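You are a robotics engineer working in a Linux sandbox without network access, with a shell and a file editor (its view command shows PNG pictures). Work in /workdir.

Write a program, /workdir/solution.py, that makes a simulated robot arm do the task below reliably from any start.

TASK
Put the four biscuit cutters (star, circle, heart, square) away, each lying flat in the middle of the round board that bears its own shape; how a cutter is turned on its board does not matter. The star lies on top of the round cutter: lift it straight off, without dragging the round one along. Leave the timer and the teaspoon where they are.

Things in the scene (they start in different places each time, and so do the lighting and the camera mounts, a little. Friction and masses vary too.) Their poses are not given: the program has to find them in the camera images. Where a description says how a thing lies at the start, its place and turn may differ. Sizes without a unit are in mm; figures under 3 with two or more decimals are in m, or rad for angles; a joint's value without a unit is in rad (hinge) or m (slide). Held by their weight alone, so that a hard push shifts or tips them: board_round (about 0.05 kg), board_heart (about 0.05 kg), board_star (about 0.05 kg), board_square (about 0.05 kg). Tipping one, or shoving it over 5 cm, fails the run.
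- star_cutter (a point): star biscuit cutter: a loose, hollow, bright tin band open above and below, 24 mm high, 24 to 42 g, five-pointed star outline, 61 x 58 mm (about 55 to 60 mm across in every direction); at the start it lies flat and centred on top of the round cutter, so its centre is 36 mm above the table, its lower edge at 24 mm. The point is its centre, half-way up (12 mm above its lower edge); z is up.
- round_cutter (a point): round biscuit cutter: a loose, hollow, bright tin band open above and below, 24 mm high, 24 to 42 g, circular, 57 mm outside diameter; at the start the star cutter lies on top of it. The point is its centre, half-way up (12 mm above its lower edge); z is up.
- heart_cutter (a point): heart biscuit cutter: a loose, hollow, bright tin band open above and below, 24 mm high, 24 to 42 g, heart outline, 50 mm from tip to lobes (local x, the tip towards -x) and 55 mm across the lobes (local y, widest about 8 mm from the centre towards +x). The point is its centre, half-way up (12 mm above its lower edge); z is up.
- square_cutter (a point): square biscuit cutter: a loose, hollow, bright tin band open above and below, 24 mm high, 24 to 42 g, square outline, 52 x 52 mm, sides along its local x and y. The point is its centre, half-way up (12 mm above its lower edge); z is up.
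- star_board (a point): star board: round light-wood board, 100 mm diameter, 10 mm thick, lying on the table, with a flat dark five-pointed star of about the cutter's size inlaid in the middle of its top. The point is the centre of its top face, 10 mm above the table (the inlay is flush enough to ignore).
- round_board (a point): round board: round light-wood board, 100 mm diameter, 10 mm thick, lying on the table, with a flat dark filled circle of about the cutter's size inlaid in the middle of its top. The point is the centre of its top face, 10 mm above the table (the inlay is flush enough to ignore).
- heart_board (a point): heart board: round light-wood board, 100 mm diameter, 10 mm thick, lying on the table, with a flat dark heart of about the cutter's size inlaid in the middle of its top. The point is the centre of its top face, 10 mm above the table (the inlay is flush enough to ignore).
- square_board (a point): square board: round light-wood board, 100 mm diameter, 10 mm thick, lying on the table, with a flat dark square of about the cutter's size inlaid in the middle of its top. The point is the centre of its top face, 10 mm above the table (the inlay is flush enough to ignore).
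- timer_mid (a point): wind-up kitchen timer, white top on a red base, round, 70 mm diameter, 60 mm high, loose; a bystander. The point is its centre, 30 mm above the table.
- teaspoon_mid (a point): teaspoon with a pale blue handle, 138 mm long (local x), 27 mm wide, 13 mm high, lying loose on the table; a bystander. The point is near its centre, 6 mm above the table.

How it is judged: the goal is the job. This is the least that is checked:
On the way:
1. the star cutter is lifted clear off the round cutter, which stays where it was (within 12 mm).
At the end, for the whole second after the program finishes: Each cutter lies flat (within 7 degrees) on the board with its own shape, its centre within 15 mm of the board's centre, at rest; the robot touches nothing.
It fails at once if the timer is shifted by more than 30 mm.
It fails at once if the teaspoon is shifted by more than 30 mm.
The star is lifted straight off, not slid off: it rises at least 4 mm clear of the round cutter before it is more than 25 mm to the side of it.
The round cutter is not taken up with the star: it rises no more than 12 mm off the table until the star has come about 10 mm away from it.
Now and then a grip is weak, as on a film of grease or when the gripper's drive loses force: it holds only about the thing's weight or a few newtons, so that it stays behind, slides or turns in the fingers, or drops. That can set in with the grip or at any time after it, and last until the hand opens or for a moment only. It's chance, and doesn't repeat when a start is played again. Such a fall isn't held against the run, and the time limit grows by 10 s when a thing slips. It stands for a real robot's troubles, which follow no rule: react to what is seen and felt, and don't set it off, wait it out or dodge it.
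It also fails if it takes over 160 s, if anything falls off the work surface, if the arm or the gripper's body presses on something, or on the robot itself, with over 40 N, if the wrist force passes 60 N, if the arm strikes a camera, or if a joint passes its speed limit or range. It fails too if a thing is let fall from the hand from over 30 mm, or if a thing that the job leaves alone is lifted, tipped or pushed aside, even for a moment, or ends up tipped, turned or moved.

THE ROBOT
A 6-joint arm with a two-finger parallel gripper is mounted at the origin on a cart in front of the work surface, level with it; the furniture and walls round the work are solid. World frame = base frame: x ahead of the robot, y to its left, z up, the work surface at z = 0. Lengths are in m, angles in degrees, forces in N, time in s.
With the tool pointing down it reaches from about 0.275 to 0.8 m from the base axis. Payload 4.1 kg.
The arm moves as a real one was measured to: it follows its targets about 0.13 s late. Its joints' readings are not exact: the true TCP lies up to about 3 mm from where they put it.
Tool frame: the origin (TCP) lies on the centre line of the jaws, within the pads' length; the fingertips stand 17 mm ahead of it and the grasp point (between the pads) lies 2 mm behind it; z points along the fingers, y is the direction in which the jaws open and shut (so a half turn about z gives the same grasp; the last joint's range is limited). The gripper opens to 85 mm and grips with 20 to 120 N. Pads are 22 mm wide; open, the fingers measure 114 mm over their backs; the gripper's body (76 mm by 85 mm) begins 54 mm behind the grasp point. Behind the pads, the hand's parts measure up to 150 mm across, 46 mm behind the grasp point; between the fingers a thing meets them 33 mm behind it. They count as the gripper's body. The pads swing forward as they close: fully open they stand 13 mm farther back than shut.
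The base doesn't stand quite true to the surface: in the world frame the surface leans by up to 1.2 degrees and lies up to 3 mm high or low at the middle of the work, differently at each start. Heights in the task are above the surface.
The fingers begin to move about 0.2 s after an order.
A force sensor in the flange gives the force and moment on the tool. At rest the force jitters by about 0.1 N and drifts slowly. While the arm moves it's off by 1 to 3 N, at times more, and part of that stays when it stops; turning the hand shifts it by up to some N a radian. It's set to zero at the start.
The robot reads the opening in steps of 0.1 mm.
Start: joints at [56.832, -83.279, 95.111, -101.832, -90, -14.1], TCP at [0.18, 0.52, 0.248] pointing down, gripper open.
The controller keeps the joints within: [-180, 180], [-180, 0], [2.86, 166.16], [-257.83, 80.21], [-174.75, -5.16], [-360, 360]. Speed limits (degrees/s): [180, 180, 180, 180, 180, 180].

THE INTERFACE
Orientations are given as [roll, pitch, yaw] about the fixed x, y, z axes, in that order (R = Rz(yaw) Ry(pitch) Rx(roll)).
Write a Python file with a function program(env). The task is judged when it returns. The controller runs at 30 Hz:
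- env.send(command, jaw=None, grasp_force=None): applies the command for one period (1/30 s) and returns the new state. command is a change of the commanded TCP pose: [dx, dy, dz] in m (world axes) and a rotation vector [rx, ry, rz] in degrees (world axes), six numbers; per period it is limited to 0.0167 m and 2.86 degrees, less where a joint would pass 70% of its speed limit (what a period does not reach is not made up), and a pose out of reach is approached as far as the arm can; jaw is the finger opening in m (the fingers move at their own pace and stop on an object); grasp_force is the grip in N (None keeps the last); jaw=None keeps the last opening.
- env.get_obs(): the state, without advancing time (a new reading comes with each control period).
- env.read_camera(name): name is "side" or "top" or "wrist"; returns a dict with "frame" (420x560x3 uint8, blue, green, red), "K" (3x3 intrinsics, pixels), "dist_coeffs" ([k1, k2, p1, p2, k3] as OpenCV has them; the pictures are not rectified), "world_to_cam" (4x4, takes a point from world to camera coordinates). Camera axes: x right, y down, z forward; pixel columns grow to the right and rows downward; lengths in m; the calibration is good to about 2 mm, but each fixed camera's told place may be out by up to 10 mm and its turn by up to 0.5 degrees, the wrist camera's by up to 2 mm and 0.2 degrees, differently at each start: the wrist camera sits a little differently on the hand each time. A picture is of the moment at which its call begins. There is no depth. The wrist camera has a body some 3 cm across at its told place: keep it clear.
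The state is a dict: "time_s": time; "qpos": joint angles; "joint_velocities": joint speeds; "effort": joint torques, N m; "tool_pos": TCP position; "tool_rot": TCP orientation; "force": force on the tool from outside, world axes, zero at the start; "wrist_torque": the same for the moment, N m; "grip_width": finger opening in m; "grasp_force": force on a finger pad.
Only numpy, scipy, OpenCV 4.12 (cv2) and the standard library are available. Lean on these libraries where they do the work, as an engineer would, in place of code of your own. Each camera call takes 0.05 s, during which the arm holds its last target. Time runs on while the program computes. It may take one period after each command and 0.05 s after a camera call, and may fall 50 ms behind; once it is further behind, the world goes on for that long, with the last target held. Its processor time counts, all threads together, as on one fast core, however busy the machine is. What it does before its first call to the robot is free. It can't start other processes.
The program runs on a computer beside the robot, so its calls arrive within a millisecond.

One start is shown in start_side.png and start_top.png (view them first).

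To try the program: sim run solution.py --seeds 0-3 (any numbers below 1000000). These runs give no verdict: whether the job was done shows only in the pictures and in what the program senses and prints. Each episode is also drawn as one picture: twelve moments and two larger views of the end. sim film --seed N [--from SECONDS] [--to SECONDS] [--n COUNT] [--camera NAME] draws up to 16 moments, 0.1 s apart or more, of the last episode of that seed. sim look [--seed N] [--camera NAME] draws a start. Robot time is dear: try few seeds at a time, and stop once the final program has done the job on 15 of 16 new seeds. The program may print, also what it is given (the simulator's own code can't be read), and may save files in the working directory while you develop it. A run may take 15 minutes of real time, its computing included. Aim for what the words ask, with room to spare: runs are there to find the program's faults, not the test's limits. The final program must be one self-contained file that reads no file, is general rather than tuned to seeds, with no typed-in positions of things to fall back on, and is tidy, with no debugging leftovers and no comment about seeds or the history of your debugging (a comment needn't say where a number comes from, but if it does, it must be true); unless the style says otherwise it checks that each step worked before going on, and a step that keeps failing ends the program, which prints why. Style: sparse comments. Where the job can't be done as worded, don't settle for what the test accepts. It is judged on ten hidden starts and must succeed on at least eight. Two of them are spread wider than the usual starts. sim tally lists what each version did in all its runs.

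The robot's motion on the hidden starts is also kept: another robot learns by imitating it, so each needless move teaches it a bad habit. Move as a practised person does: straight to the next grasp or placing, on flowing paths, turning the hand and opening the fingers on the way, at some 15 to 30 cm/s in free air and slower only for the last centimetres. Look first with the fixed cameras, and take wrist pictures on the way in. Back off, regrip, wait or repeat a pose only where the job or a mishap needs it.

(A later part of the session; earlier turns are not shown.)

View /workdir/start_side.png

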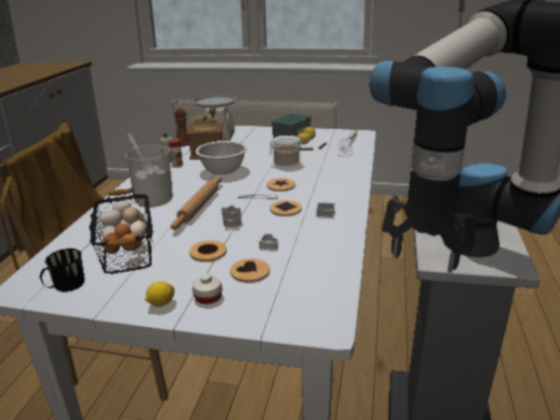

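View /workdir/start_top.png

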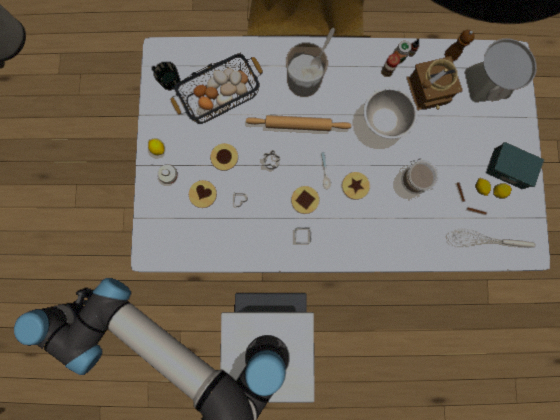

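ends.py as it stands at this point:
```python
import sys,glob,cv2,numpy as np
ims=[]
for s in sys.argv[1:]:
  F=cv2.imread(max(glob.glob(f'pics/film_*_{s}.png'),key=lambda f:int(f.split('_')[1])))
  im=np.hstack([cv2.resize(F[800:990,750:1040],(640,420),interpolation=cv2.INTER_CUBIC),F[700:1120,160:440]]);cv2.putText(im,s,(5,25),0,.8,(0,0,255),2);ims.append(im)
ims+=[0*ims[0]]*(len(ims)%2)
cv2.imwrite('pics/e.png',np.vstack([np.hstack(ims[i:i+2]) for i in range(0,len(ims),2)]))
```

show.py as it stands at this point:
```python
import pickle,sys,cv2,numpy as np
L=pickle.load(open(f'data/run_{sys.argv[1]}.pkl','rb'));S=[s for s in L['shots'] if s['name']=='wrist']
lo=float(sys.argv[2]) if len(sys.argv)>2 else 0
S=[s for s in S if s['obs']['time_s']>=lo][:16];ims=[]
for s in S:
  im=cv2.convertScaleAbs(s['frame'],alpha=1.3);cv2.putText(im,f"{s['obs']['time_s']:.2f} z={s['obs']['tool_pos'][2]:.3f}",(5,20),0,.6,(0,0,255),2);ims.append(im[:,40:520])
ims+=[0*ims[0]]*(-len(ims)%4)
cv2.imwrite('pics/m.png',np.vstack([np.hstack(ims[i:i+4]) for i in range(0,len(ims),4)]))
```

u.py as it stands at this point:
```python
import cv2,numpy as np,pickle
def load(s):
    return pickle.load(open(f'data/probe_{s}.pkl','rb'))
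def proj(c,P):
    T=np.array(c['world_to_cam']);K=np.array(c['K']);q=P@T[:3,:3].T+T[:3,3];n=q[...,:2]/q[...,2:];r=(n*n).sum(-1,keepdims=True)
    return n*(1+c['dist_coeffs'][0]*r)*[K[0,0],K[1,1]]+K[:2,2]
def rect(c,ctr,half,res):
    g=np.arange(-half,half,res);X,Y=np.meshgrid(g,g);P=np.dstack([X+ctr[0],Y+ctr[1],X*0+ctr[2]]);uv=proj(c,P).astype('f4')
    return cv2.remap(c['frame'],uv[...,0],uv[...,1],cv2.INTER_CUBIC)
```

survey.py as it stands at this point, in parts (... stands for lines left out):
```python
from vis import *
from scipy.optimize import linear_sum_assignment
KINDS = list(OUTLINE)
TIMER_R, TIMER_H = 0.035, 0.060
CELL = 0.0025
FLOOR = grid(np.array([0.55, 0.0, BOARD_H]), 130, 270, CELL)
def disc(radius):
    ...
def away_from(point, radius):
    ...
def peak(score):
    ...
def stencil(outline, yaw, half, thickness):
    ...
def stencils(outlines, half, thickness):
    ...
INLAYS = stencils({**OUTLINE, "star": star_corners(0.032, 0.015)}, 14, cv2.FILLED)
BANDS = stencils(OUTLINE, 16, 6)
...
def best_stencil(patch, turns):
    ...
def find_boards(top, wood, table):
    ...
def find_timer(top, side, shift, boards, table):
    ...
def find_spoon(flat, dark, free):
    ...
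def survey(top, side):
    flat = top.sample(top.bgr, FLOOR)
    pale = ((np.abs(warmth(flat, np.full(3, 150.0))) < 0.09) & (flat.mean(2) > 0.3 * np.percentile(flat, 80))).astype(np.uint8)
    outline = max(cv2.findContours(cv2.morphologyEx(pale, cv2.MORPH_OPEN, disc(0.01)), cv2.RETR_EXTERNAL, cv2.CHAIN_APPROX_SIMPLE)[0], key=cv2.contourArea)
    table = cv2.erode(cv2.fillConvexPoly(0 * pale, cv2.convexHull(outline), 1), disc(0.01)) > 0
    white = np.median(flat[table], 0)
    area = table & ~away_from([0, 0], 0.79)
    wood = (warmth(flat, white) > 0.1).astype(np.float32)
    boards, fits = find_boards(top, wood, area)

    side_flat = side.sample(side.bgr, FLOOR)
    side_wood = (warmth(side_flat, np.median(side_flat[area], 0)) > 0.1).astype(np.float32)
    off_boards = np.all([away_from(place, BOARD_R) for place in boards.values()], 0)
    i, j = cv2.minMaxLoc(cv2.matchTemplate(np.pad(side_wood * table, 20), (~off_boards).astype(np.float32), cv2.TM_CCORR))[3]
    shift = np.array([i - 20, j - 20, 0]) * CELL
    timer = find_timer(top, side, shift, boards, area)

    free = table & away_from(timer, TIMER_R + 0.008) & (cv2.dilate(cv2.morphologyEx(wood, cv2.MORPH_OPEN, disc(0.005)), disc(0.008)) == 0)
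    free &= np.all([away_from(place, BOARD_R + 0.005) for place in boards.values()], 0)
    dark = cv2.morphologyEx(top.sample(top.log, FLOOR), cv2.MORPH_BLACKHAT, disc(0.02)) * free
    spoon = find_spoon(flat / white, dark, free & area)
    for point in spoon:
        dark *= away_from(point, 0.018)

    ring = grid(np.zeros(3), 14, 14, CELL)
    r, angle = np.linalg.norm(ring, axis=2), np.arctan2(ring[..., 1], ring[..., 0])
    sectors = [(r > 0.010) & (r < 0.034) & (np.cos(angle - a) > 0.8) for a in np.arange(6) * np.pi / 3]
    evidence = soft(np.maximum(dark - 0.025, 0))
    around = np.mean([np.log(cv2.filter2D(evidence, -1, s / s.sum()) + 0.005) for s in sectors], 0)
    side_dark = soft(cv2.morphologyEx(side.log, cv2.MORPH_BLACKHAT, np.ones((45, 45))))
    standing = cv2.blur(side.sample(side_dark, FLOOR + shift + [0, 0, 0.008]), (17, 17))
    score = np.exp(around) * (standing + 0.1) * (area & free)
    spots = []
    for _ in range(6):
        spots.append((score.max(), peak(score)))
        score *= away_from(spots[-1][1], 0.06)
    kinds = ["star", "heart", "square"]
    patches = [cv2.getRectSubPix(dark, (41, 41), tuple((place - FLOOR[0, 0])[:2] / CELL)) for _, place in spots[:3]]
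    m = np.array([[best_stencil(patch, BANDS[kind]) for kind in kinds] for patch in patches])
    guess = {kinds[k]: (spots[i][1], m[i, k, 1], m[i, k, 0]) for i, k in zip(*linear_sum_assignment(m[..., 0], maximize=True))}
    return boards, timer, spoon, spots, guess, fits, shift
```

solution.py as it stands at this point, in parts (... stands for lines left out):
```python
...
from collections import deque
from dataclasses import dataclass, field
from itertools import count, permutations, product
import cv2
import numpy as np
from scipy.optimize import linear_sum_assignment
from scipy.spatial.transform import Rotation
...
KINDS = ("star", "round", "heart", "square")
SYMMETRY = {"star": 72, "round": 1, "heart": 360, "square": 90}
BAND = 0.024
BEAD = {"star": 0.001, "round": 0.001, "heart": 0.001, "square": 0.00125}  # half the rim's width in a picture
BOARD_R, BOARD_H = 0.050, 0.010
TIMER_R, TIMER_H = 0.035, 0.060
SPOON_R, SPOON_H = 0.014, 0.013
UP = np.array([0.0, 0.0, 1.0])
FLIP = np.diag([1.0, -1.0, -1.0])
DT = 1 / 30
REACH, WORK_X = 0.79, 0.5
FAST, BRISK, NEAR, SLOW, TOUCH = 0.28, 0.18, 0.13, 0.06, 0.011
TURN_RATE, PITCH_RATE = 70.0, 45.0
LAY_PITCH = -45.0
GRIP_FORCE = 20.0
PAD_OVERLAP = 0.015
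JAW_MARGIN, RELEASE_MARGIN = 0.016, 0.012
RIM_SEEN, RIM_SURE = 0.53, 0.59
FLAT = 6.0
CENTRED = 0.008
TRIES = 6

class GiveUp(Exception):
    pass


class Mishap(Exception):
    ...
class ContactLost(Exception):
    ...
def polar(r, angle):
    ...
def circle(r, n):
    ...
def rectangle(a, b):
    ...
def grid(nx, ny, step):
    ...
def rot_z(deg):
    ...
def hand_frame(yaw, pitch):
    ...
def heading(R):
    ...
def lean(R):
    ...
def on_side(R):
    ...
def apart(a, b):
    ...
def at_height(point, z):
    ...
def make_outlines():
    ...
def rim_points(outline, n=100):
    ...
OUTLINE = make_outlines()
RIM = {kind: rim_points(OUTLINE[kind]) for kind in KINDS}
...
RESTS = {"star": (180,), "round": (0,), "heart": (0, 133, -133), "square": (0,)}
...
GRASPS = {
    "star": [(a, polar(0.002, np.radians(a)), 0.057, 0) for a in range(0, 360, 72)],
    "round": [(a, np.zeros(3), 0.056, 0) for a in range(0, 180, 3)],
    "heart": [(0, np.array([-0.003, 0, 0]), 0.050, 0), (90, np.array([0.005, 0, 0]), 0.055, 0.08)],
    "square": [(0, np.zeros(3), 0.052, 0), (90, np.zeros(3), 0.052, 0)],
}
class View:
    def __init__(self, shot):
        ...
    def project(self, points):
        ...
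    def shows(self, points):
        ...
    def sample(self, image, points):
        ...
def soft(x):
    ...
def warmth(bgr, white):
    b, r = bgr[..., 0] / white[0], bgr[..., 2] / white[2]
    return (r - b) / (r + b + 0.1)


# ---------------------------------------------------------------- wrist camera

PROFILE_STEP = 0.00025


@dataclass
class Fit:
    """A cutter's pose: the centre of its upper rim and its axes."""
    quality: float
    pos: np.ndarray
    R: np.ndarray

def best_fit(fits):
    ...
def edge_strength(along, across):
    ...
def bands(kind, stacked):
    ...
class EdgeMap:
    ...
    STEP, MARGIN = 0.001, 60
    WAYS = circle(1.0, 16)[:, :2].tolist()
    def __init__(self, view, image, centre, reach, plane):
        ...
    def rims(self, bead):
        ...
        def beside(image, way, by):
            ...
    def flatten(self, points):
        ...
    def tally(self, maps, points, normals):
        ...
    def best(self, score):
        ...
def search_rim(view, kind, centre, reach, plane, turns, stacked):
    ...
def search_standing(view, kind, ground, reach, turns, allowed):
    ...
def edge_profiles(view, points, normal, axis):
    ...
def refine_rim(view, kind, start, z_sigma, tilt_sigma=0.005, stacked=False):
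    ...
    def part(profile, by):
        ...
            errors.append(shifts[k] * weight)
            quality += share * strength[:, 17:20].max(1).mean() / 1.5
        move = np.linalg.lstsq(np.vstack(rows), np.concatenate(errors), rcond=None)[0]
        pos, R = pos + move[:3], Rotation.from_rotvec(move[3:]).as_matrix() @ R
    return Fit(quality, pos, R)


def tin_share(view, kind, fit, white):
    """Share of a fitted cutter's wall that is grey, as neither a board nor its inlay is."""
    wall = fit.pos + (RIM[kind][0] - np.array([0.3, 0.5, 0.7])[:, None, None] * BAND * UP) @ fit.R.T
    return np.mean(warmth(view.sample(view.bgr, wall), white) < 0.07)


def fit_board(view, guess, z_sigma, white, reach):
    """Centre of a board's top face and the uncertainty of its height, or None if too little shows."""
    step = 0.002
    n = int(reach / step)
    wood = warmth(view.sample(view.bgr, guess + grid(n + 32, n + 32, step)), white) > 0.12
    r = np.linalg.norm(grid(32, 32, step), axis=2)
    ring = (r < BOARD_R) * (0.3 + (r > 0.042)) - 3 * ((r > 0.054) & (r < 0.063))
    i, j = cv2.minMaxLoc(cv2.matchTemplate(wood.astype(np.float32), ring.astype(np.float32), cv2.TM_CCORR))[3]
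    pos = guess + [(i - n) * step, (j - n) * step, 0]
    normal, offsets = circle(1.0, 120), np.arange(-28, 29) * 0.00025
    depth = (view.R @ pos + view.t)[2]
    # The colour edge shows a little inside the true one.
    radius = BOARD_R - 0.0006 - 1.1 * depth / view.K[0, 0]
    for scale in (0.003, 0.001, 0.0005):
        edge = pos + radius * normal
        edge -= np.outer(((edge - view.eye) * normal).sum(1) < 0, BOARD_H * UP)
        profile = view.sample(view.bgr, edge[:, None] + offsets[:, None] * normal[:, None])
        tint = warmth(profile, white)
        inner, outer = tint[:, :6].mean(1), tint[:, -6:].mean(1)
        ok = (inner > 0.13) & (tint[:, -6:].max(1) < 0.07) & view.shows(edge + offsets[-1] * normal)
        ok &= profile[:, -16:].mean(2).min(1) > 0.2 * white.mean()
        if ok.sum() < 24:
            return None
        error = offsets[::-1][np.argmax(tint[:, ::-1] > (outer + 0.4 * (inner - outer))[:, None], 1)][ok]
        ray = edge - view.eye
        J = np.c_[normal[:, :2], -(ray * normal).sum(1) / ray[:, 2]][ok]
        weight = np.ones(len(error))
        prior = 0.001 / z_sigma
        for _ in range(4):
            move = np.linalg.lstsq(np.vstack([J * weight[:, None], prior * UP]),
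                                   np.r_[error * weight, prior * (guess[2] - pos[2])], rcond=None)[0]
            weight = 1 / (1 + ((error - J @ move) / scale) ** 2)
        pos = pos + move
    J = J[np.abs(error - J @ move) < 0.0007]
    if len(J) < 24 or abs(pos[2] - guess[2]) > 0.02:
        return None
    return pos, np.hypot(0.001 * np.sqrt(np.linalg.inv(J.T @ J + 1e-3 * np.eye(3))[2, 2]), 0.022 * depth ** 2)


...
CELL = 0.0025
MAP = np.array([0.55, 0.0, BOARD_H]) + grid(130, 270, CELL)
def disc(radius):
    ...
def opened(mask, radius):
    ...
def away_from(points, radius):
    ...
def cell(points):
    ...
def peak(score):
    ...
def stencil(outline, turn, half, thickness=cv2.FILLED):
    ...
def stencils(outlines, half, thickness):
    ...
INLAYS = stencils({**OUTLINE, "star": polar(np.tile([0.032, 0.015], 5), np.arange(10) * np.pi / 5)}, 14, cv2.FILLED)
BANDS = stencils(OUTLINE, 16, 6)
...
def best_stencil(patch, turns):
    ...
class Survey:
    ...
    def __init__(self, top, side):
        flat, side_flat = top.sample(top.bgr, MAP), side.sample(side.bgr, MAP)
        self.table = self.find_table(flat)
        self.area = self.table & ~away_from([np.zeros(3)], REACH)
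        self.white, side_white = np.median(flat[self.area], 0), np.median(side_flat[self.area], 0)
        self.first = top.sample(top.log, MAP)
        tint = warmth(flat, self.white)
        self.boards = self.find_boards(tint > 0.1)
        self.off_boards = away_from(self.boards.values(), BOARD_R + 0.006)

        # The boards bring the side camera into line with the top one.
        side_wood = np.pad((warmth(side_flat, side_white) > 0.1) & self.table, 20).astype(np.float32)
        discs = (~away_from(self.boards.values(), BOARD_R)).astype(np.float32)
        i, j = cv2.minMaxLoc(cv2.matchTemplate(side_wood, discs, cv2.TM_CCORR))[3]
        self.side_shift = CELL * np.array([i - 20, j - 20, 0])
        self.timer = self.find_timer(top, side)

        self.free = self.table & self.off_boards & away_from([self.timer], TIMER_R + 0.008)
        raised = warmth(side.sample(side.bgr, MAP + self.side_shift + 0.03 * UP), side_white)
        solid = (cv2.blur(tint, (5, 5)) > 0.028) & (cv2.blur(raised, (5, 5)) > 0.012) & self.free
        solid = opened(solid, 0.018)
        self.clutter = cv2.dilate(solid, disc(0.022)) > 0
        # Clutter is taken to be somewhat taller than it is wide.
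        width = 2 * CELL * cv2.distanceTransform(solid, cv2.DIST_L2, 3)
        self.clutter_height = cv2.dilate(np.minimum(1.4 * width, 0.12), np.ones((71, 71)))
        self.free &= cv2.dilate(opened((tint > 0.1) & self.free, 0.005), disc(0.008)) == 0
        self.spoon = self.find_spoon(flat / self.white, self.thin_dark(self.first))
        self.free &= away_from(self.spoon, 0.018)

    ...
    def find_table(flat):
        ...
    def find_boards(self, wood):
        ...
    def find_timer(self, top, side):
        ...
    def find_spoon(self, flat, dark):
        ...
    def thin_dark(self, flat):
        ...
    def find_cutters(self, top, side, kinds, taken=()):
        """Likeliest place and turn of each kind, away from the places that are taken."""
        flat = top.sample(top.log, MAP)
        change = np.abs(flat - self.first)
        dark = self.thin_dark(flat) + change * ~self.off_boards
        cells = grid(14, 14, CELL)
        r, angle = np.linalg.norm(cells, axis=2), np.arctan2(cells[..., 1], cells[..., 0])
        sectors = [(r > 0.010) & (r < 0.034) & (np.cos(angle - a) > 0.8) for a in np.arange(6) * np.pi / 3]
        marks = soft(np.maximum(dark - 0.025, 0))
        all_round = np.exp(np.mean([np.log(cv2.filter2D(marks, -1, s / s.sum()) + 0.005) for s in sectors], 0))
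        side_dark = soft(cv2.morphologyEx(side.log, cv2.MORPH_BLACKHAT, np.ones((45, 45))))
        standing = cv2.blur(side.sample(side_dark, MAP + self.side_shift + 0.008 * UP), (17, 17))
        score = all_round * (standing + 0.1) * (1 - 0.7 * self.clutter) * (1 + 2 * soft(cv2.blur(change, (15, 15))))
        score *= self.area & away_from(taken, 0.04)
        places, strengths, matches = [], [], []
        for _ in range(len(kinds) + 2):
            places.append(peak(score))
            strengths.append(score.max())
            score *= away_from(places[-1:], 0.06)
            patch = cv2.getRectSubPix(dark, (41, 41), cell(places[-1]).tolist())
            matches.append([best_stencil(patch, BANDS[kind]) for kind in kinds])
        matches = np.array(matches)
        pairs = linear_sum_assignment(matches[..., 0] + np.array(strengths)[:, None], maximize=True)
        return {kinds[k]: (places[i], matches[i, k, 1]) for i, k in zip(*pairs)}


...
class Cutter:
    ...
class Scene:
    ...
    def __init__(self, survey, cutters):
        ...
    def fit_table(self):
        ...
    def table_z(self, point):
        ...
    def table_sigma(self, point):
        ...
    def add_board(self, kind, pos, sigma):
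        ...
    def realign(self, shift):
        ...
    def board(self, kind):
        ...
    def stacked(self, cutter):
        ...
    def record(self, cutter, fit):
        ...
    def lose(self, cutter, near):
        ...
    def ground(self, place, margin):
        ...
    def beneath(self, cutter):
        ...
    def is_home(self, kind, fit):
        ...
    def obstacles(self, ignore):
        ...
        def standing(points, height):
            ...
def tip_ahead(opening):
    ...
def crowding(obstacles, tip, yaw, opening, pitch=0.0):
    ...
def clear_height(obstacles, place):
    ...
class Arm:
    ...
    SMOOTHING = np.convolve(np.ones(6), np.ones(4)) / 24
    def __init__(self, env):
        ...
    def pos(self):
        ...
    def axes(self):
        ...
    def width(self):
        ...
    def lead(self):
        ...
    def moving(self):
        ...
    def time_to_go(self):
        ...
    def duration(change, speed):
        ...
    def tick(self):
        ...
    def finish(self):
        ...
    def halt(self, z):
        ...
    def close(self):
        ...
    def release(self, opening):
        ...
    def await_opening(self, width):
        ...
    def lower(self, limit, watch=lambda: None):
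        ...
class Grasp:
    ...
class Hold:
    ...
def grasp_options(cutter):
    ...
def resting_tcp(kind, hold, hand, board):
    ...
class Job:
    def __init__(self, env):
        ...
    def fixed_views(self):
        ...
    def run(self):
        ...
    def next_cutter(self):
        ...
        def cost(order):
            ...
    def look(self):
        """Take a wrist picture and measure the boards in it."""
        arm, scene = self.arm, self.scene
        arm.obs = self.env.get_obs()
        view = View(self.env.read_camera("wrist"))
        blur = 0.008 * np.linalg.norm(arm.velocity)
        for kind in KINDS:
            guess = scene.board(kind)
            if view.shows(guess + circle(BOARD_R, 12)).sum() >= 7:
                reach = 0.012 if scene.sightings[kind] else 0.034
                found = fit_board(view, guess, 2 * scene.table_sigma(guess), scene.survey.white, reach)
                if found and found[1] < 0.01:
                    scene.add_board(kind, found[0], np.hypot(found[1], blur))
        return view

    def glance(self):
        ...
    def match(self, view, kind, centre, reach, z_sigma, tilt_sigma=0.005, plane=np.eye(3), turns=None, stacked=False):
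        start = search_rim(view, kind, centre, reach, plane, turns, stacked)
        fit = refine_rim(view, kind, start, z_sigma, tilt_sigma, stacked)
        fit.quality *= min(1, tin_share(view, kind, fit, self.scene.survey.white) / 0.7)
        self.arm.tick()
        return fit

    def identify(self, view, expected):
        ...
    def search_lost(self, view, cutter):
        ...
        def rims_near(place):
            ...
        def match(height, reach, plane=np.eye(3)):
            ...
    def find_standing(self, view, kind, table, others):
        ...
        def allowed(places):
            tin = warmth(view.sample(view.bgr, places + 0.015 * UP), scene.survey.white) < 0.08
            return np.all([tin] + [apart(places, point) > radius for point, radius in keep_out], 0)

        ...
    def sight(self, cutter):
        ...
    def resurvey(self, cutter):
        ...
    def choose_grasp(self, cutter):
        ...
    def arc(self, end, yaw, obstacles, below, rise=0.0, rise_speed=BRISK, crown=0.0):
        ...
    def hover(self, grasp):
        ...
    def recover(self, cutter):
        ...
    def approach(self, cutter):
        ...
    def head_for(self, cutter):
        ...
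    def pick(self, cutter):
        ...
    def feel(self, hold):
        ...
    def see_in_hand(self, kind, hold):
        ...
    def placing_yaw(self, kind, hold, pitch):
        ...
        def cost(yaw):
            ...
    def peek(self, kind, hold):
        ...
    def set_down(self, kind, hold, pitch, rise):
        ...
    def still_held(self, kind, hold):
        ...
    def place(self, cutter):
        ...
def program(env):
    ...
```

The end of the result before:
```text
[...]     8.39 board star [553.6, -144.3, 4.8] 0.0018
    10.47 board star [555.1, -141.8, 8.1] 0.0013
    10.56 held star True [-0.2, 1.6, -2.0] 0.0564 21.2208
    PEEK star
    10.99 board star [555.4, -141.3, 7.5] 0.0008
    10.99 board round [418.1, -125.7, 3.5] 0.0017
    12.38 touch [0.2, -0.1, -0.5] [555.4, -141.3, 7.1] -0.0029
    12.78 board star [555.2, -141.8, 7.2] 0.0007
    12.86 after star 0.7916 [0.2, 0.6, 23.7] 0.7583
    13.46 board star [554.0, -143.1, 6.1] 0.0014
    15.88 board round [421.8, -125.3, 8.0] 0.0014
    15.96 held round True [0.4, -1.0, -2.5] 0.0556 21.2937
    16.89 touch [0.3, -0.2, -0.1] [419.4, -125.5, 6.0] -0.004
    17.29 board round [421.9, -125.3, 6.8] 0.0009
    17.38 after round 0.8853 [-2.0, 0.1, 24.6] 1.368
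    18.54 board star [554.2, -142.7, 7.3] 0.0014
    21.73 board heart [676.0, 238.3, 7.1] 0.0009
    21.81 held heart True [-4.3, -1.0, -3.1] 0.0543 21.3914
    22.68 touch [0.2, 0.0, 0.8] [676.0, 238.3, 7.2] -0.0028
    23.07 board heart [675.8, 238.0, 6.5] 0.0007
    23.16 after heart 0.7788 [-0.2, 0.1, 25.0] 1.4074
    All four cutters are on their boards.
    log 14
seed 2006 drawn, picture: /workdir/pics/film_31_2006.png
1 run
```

```bash
cd /workdir; grep -c DBG solution.py; md5sum solution.py; sim run solution.py --seeds 3000-3003 | grep -v drawn;  sim run solution.py --seeds 3004-3007 | grep -v drawn; python3 ends.py $(seq 3000 3007)
```

View /workdir/pics/e.png

```text
0
9eba6e45779ea6426a055f31f948c38e  solution.py
seed 3000: ran (23.42 s, 0.38 s of it while the program computed)
  peaks (forces smoothed over 0.04 s; joint_speed as a share of its limit): {'wrist_N': 14.17, 'joint_speed': 0.33}
  printed:
    All four cutters are on their boards.
seed 3001: ran (26.16 s, 0.38 s of it while the program computed)
  peaks (forces smoothed over 0.04 s; joint_speed as a share of its limit): {'wrist_N': 11.98, 'joint_speed': 0.4}
  printed:
    All four cutters are on their boards.
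seed 3002: ran (25.01 s, 0.38 s of it while the program computed)
  peaks (forces smoothed over 0.04 s; joint_speed as a share of its limit): {'wrist_N': 15.68, 'joint_speed': 0.42}
  printed:
    All four cutters are on their boards.
seed 3003: ran (29.19 s, 0.38 s of it while the program computed)
  peaks (forces smoothed over 0.04 s; joint_speed as a share of its limit): {'wrist_N': 15.88, 'joint_speed': 0.35}
  printed:
    star cutter: it does not lie flat in the middle of its board
    All four cutters are on their boards.
4 run
seed 3004: ran (25.02 s, 0.38 s of it while the program computed)
  peaks (forces smoothed over 0.04 s; joint_speed as a share of its limit): {'wrist_N': 12.47, 'joint_speed': 0.36}
  printed:
    All four cutters are on their boards.
seed 3005: ran (24.23 s, 0.38 s of it while the program computed)
  peaks (forces smoothed over 0.04 s; joint_speed as a share of its limit): {'wrist_N': 17.8, 'joint_speed': 0.26}
  printed:
    All four cutters are on their boards.
seed 3006: ran (26.82 s, 0.38 s of it while the program computed)
  peaks (forces smoothed over 0.04 s; joint_speed as a share of its limit): {'wrist_N': 14.22, 'joint_speed': 0.32}
  printed:
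    All four cutters are on their boards.
seed 3007: ran (63.39 s, 6.19 s of it while the program computed)
  peaks (forces smoothed over 0.04 s; joint_speed as a share of its limit): {'wrist_N': 12.31, 'joint_speed': 0.4}
  printed:
    heart cutter: it does not lie flat in the middle of its board
    heart cutter: it is not to be seen there
    heart cutter: it is not to be seen there
    heart cutter: it stood on its side and had to be tipped over
    heart cutter: it is not to be seen there
    heart cutter: it is not to be seen there
    Stopped: the heart cutter failed 6 times, last because it is not to be seen there.
4 run
```

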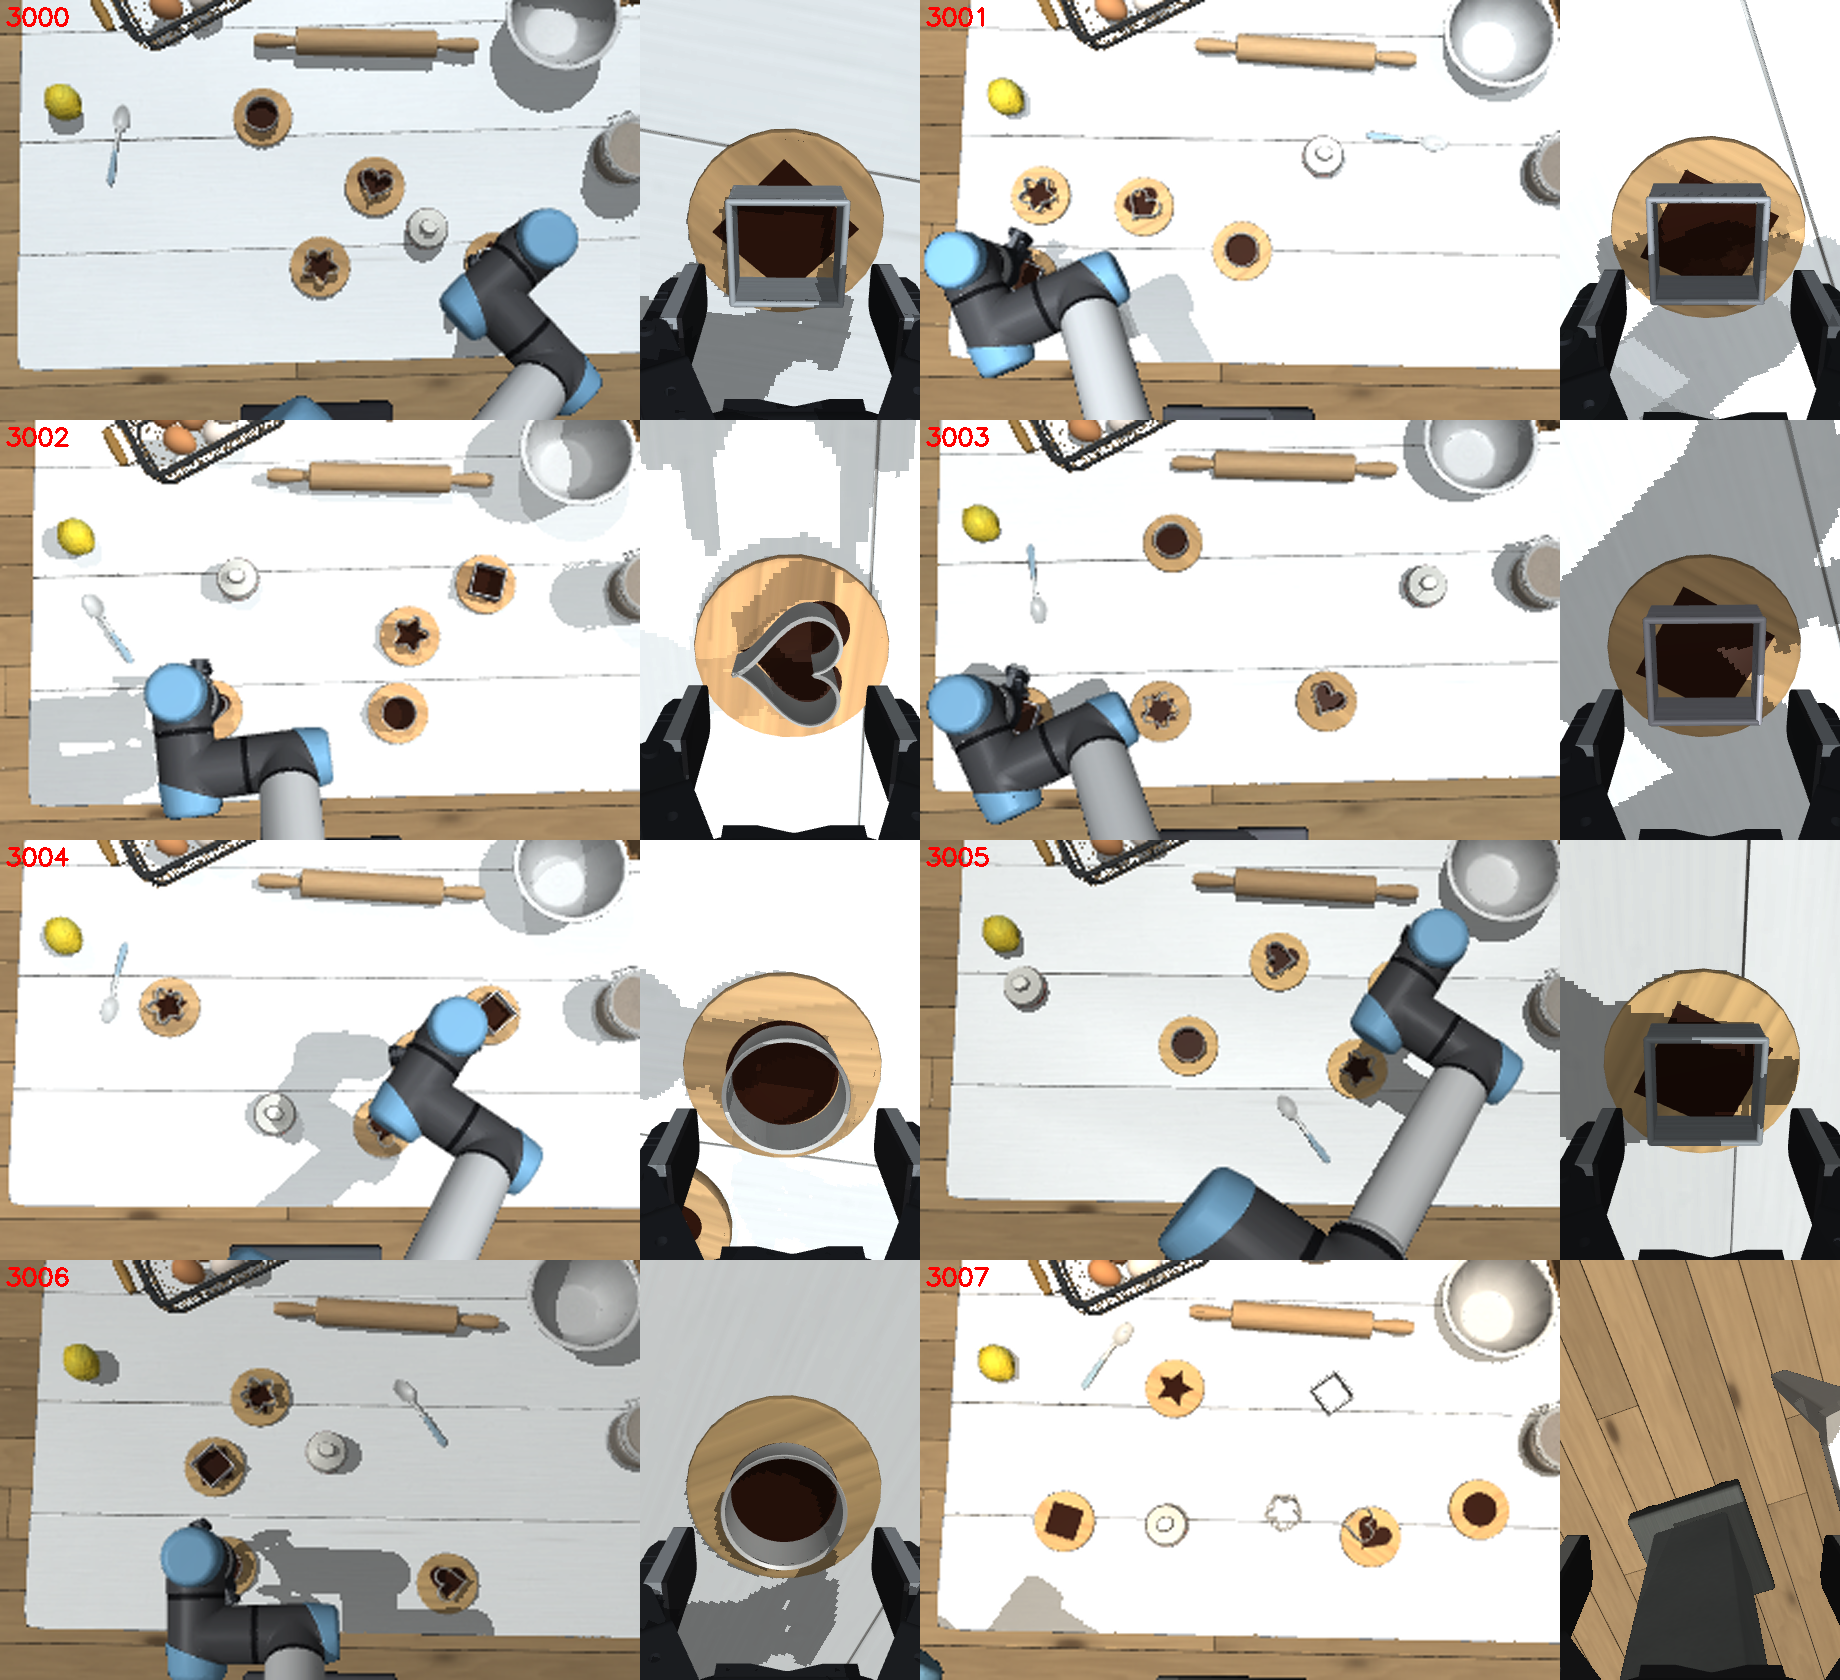

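```bash
cd /workdir; cat src.py harness.py > dev.py; sed 's/^TRIES = 6/TRIES = 2/' -i dev.py; sim run dev.py --seeds 3007 | head -24;  sim run dev.py --seeds 3003 | grep -B8 -A10 'cutter:'; ls data | grep run_ | wc -l; python3 show.py 15
```

View /workdir/pics/m.png

```text
seed 3007: ran (18.77 s, 1.63 s of it while the program computed)
  peaks (forces smoothed over 0.04 s; joint_speed as a share of its limit): {'wrist_N': 12.37, 'joint_speed': 0.39}
  printed:
    2.42 board square [468.4, 277.6, 3.8] 0.0014
    2.42 match heart 0.7304 0.7292 [580.6, 307.0, 18.9] -88.1279 0.0233 0.0185
    2.50 grasp [580.8, 302.0, 16.9] 91.8721 0.055 0.0754
    3.60 closed 0.0543 21.7197 [384.8, 969.8, 1956.7]
    6.07 match heart 0.7365 0.1497 [458.2, -212.0, 74.0] -87.9102 0.8803 0.0727
    6.18 match heart 0.516 0.1457 [458.2, -212.2, 73.8] -87.8541 0.875 0.0657
    6.22 match heart 0.5949 0.2356 [458.5, -218.1, 61.4] -88.6332 23.5941 0.0657
    6.25 match heart 0.4317 0.0515 [459.5, -230.3, 61.0] -85.9444 22.1267 0.0657
    6.28 match heart 0.4331 0.2483 [458.5, -216.6, 64.0] -88.5041 36.6231 0.0657
    6.32 match heart 0.3532 0.0 [454.5, -213.3, 66.5] -68.1457 39.7917 0.0657
    6.35 held heart False [5.0, -0.1, -1.8] 0.0543 21.5087
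    6.75 board heart [456.6, -228.4, 13.9] 0.0009
    8.80 touch [0.2, -0.2, -1.6] [456.6, -228.4, 13.6] 0.0037
    9.20 board heart [456.9, -228.3, 13.6] 0.0008
    9.20 match heart 0.6606 0.0039 [457.2, -227.8, 37.4] -87.9527 1.1522 0.0376
    9.28 after heart 0.0039 [0.3, 0.6, 23.8] 1.1522
    heart cutter: it does not lie flat in the middle of its board
    9.88 board heart [456.8, -227.9, 14.7] 0.0015
    9.88 match heart 0.5794 0.0 [457.1, -228.4, 35.2] -87.8118 1.6573 0.0277
    9.97 match heart 0.6598 0.0 [457.1, -228.1, 36.4] -87.9248 1.5233 0.0377
    10.00 match heart 0.532 0.0 [457.0, -227.6, 37.9] -87.8384 1.1397 0.0517
17
```

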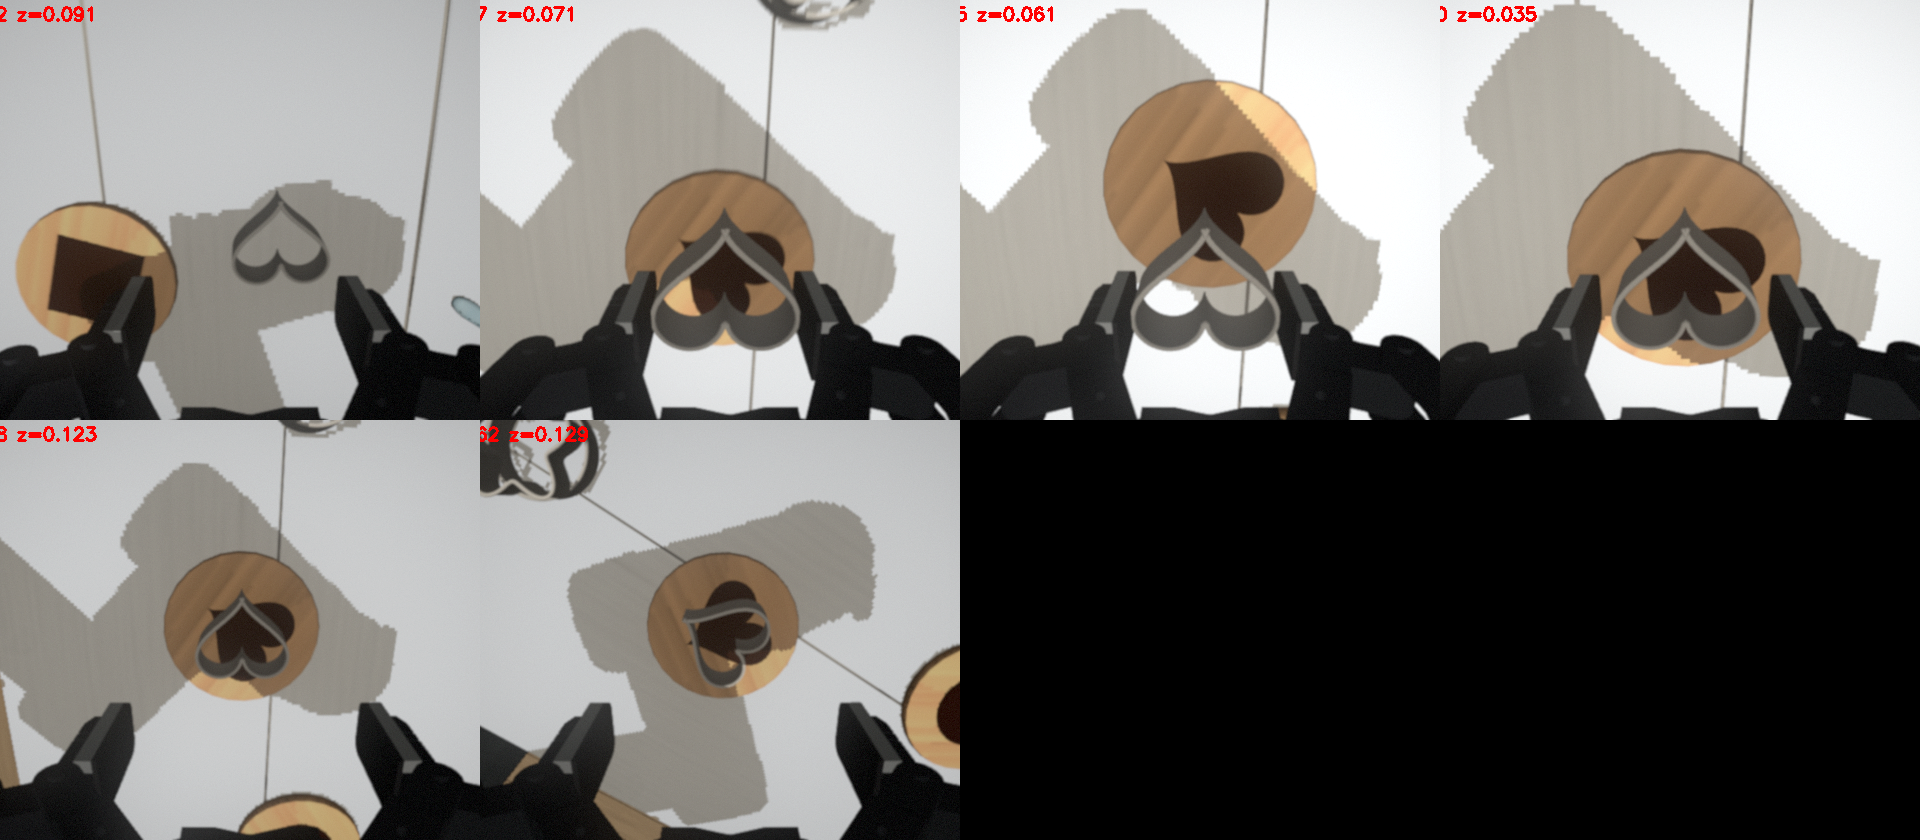

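```bash
cd /workdir; cat > t14.py <<'E'
from solution import *; import pickle
np.set_printoptions(precision=2,suppress=True)
for r in (1,2,3,4,5,9,10,11,12,13,15,16):
  L=pickle.load(open(f'data/run_{r}.pkl','rb'));top=View(L['shots'][0]);S=Survey(top,View(L['shots'][1]));white=S.white;tin=[];wood=[];tab=[];inl=[]
  W=np.median([warmth(top.sample(top.bgr,(b+circle(.042,24))[None]),white) for b in S.boards.values()])
  for t,i,a in L['dbg']:
    v=View(L['shots'][i])
    if a[0]=='match' and a[2]>.6 and a[6]<5:
      wall=a[4]+(RIM[a[1]][0]-np.array([.3,.5,.7])[:,None,None]*BAND*UP)@rot_z(a[5]).T;tin.append(np.percentile(warmth(v.sample(v.bgr,wall),white),75))
    if a[0]=='board' and a[3]<.002:
      for rad,o,q in ((.044,wood,70),(.062,tab,70)):
        p=(a[2]+circle(rad,60));p=p[v.shows(p)];o.append(np.percentile(warmth(v.sample(v.bgr,p[None]),white),q))
      inl.append(np.median(warmth(v.sample(v.bgr,(a[2]+circle(.008,20))[None]),white)))
  print(r,'topwood %.2f'%W,'tin',np.percentile(tin,[0,100]),'table',np.percentile(tab,[0,100]),'wood',np.percentile(wood,[0,50]),'inlay',np.percentile(inl,[50,100]))
L=pickle.load(open('data/looks.pkl','rb'));o=[]
for s in range(60):
  top=View(L[s,'top']);S=Survey(top,View(L[s,'side']));w=[np.median(warmth(top.sample(top.bgr,(b+circle(.042,24))[None]),S.white)) for b in S.boards.values()]
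  f=cv2.blur(top.sample(top.bgr,MAP),(3,3));m=S.area&S.free&~S.clutter&(f.mean(2)<.8*S.white.mean())
  o.append((min(w),np.median(w),np.median(warmth(f,S.white)[m]) if m.sum() else 0))
o=np.array(o);print(np.sort(o[:,0])[:6],np.sort(o[:,1])[[0,1,2,30,-1]],np.sort(o[:,2])[[0,1,2,-3,-2,-1]])
E
python3 t14.py; ls pics/film_*_3003.png
```

```text
1 topwood 0.31 tin [-0.02  0.01] table [-0.01 -0.01] wood [0.22 0.22] inlay [0.3  0.38]
2 topwood 0.28 tin [-0.01  0.04] table [-0.    0.02] wood [0.22 0.23] inlay [0.2  0.38]
3 topwood 0.33 tin [-0.03  0.02] table [0. 0.] wood [0.24 0.24] inlay [0.35 0.4 ]
4 topwood 0.25 tin [-0.01  0.03] table [-0.  0.] wood [0.19 0.2 ] inlay [0.23 0.32]
5 topwood 0.33 tin [-0.01  0.02] table [0.01 0.01] wood [0.23 0.24] inlay [0.3  0.35]
9 topwood 0.25 tin [0.01 0.05] table [0.03 0.03] wood [0.24 0.25] inlay [0.26 0.35]
10 topwood 0.32 tin [-0.01  0.03] table [0.   0.01] wood [0.19 0.19] inlay [0.2  0.32]
11 topwood 0.32 tin [-0.03  0.02] table [0. 0.] wood [0.23 0.23] inlay [0.28 0.4 ]
12 topwood 0.34 tin [0.03 0.05] table [0.01 0.03] wood [0.25 0.25] inlay [0.3  0.39]
13 topwood 0.27 tin [-0.02  0.02] table [0. 0.] wood [0.23 0.24] inlay [0.29 0.43]
15 topwood 0.35 tin [0.07 0.1 ] table [0.02 0.07] wood [0.28 0.28] inlay [0.29 0.46]
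16 topwood 0.32 tin [-0.02  0.01] table [-0.01 -0.  ] wood [0.2  0.21] inlay [0.24 0.28]
[0.2  0.22 0.24 0.24 0.25 0.25] [0.23 0.25 0.25 0.3  0.36] [-0.04 -0.03 -0.02  0.02  0.03  0.04]
pics/film_35_3003.png
pics/film_41_3003.png
```

```bash
cd /workdir; cat > edit11.py <<'E'
s=open('src.py').read()
def rep(a,b):
    global s
    assert s.count(a)==1,(a,s.count(a)); s=s.replace(a,b)
rep('''    return (r - b) / (r + b + 0.1)
''','''    return (r - b) / (r + b + 0.1)


@dataclass
class Palette:
    """The table's colour and the boards' warmth in this light."""
    white: np.ndarray
    wood: float

    def woodiness(self, bgr):
        return warmth(bgr, self.white) / self.wood

    def is_wood(self, bgr):
        return self.woodiness(bgr) > WOODY
''')
rep('FLAT = 6.0\n','WOODY = 0.47\nFLAT = 6.0\n')
rep('def tin_share(view, kind, fit, white):','def tin_share(view, kind, fit, palette):')
rep('np.mean(warmth(view.sample(view.bgr, wall), white) < 0.07)','1 - np.mean(palette.is_wood(view.sample(view.bgr, wall)))')
rep('fit, self.scene.survey.white)','fit, self.scene.survey.palette)')
rep('def fit_board(view, guess, z_sigma, white, reach):','def fit_board(view, guess, z_sigma, palette, reach):')
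rep('wood = warmth(view.sample(view.bgr, guess + grid(n + 32, n + 32, step)), white) > 0.12','wood = palette.is_wood(view.sample(view.bgr, guess + grid(n + 32, n + 32, step)))')
rep('tint = warmth(profile, white)','tint = palette.woodiness(profile)')
rep('ok = (inner > 0.13) & (tint[:, -6:].max(1) < 0.07) &','ok = (inner > WOODY) & (outer < 0.8 * WOODY) & (inner - outer > 0.3) &')
rep('> 0.2 * white.mean()','> 0.2 * palette.white.mean()')
rep('scene.survey.white, reach)','scene.survey.palette, reach)')
rep('tin = warmth(view.sample(view.bgr, places + 0.015 * UP), scene.survey.white) < 0.08','tin = ~scene.survey.palette.is_wood(view.sample(view.bgr, places + 0.015 * UP))')
rep('self.white, side_white =','white, side_white =')
rep('''        tint = warmth(flat, self.white)
        self.boards = self.find_boards(tint > 0.1)
''','''        tint = warmth(flat, white)
        self.boards = self.find_boards(tint > 0.12)
        margins = np.array([board + circle(0.042, 24) for board in self.boards.values()])
        self.palette = Palette(white, np.median(warmth(top.sample(top.bgr, margins), white)))
''')
rep('side_white) > 0.1) & self.table','side_white) > 0.12) & self.table')
rep('opened((tint > 0.1) & self.free','opened(self.palette.is_wood(flat) & self.free')
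rep('flat / self.white','flat / white')
rep('range(len(kinds) + 2)','range(len(kinds) + 4)')
open('src.py','w').write(s)
E
cp solution.py old_sol.py; python3 edit11.py; grep -v 'DBG(' src.py > solution.py; awk 'length>125{print FNR": "length}' solution.py
cat > t15.py <<'E'
import solution as N, old_sol as O, pickle, numpy as np
from solution import *
from u import load
L=pickle.load(open('data/looks.pkl','rb'));worst=0
for s in range(60):
  r=[]
  for M in (N,O):
    t,d=M.View(L[s,'top']),M.View(L[s,'side']);S=M.Survey(t,d);g=S.find_cutters(t,d,('star','heart','square'))
    r.append(np.array([g[k][0] for k in sorted(g)]+[S.boards[k] for k in KINDS]+[S.timer,S.spoon[0],S.spoon[-1]]))
  e=apart(*r).max();worst=max(worst,e)
  if e>.008: print('survey differs',s,apart(*r).round(3))
print('survey worst change',worst)
rng=np.random.default_rng(0);res=[];tin=[];dz=[]
for r in (1,2,3,4,5,10,11,12,13,14,15,16):
  L=pickle.load(open(f'data/run_{r}.pkl','rb'));D=L['dbg'];P=Survey(View(L['shots'][0]),View(L['shots'][1])).palette
  for t,i,a in D:
    v=View(L['shots'][i])
    if a[0]=='match' and a[2]>.6 and a[6]<5: tin.append(tin_share(v,a[1],Fit(0,a[4],rot_z(a[5])),P))
    if a[0]=='board' and a[3]<.0015:
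      f=fit_board(v,a[2],.01,P,.012);dz.append(np.nan if f is None else (f[0]-a[2])[2]*1000)
    if a[0]=='held':
      true=min([b for _,_,b in D if b[0]=='board' and b[1]==a[1]],key=lambda b:b[3])[2]
      for d in circle(.018,6):
        f=fit_board(v,true+d+rng.normal()*.003*UP,.008,P,.034);res.append(np.nan if f is None or f[1]>.01 else apart(f[0],true)*1000)
print('tin share min',np.min(tin),'board miss',np.isnan(res).mean(),'max err',np.nanmax(res),'dz',np.nanmean(dz),np.nanstd(dz),np.isnan(dz).sum())
for s,i,p,k in ((20,8,[.6207,-.075,.012],'round'),(15,7,[.4929,0,.008],'round'),(15,2,[.4385,.2122,.012],'heart'),(23,12,[.6104,-.266,.017],'square')):
  log,_=load(s);v=View([c for c in log if c['name']=='wrist'][i]);P=Survey(View(log[0]),View(log[1])).palette
  f=refine_rim(v,k,search_rim(v,k,p+.024*UP,.05,np.eye(3),None,False),.01,.15);print('empty',k,round(tin_share(v,k,f,P),2))
for t,i,a in pickle.load(open('data/run_16.pkl','rb'))['dbg']:
  if a[0] in('after','held','touch'): print(round(t,1),*[np.round(x*1000,1) if isinstance(x,np.ndarray) else x for x in a])
E
python3 t15.py
```

View /workdir/pics/film_35_3003.png

```text
survey worst change 0.006500000000000006
tin share min 0.96 board miss 0.0070921985815602835 max err 4.087352324503214 dz -0.06526125910414445 0.7212515022319071 0
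empty round 0.0
empty round 0.0
empty heart 0.01
empty square 0.0
6.9 held star True [-0.1 -2.4 -1.9] 0.055943999999999994 20.890890204173047
8.0 touch [ 0.3 -0.  -2.2] [409.8 106.    9.1] -0.0009298799026795804
8.5 after star 0.788854 [ 1.3  0.9 23.8] 1.1979245553117948
12.2 held heart True [ 0.5  3.3 -1.6] 0.048395999999999995 20.374469714479346
13.1 touch [ 0.2 -0.2 -0.3] [ 420.4 -168.9   11.1] 0.0010965413348399781
13.6 after heart 0.7898762 [-0.3  0.1 24.4] 1.6470532413853378
17.6 held round True [-0.2  0.2 -1. ] 0.055647999999999996 21.303222002461553
18.7 touch [ 0.2  0.  -1.9] [693.6  83.3   8.9] -0.001150874092545279
19.2 after round 0.87417555 [ 0.2  1.  23.2] 1.1339955468709808
22.9 held square True [ 0.   0.3 -0.4] 0.051503999999999994 22.144125401973724
23.9 touch [ 0.3  0.1 -0.9] [405.6 332.    6.1] -0.003948450971946821
24.3 after square 0.83988434 [ 0.2  0.6 23.9] 0.8572047901416879
```

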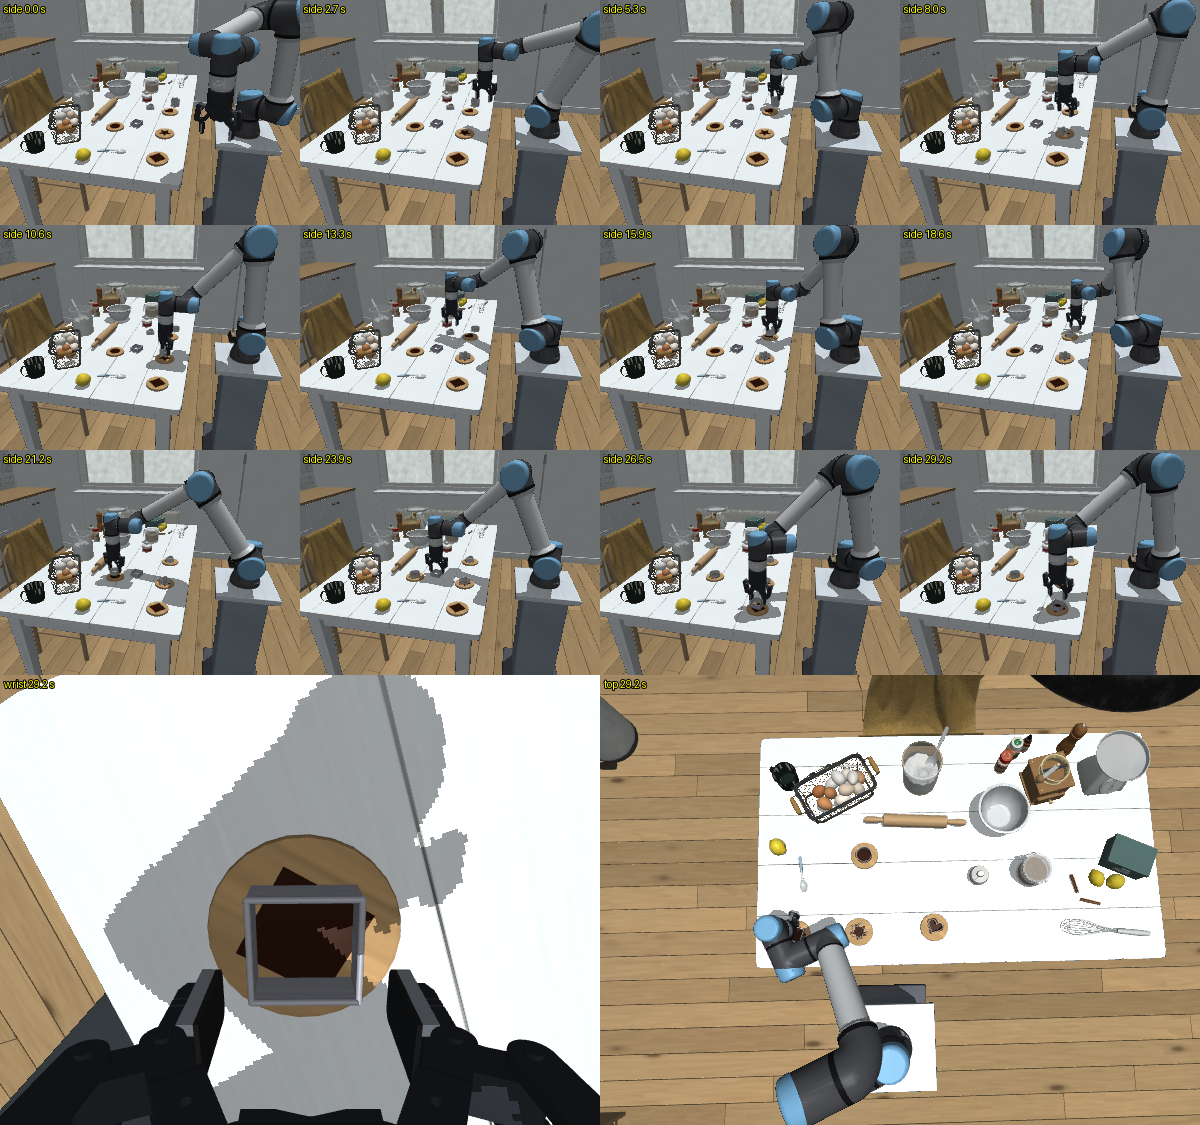

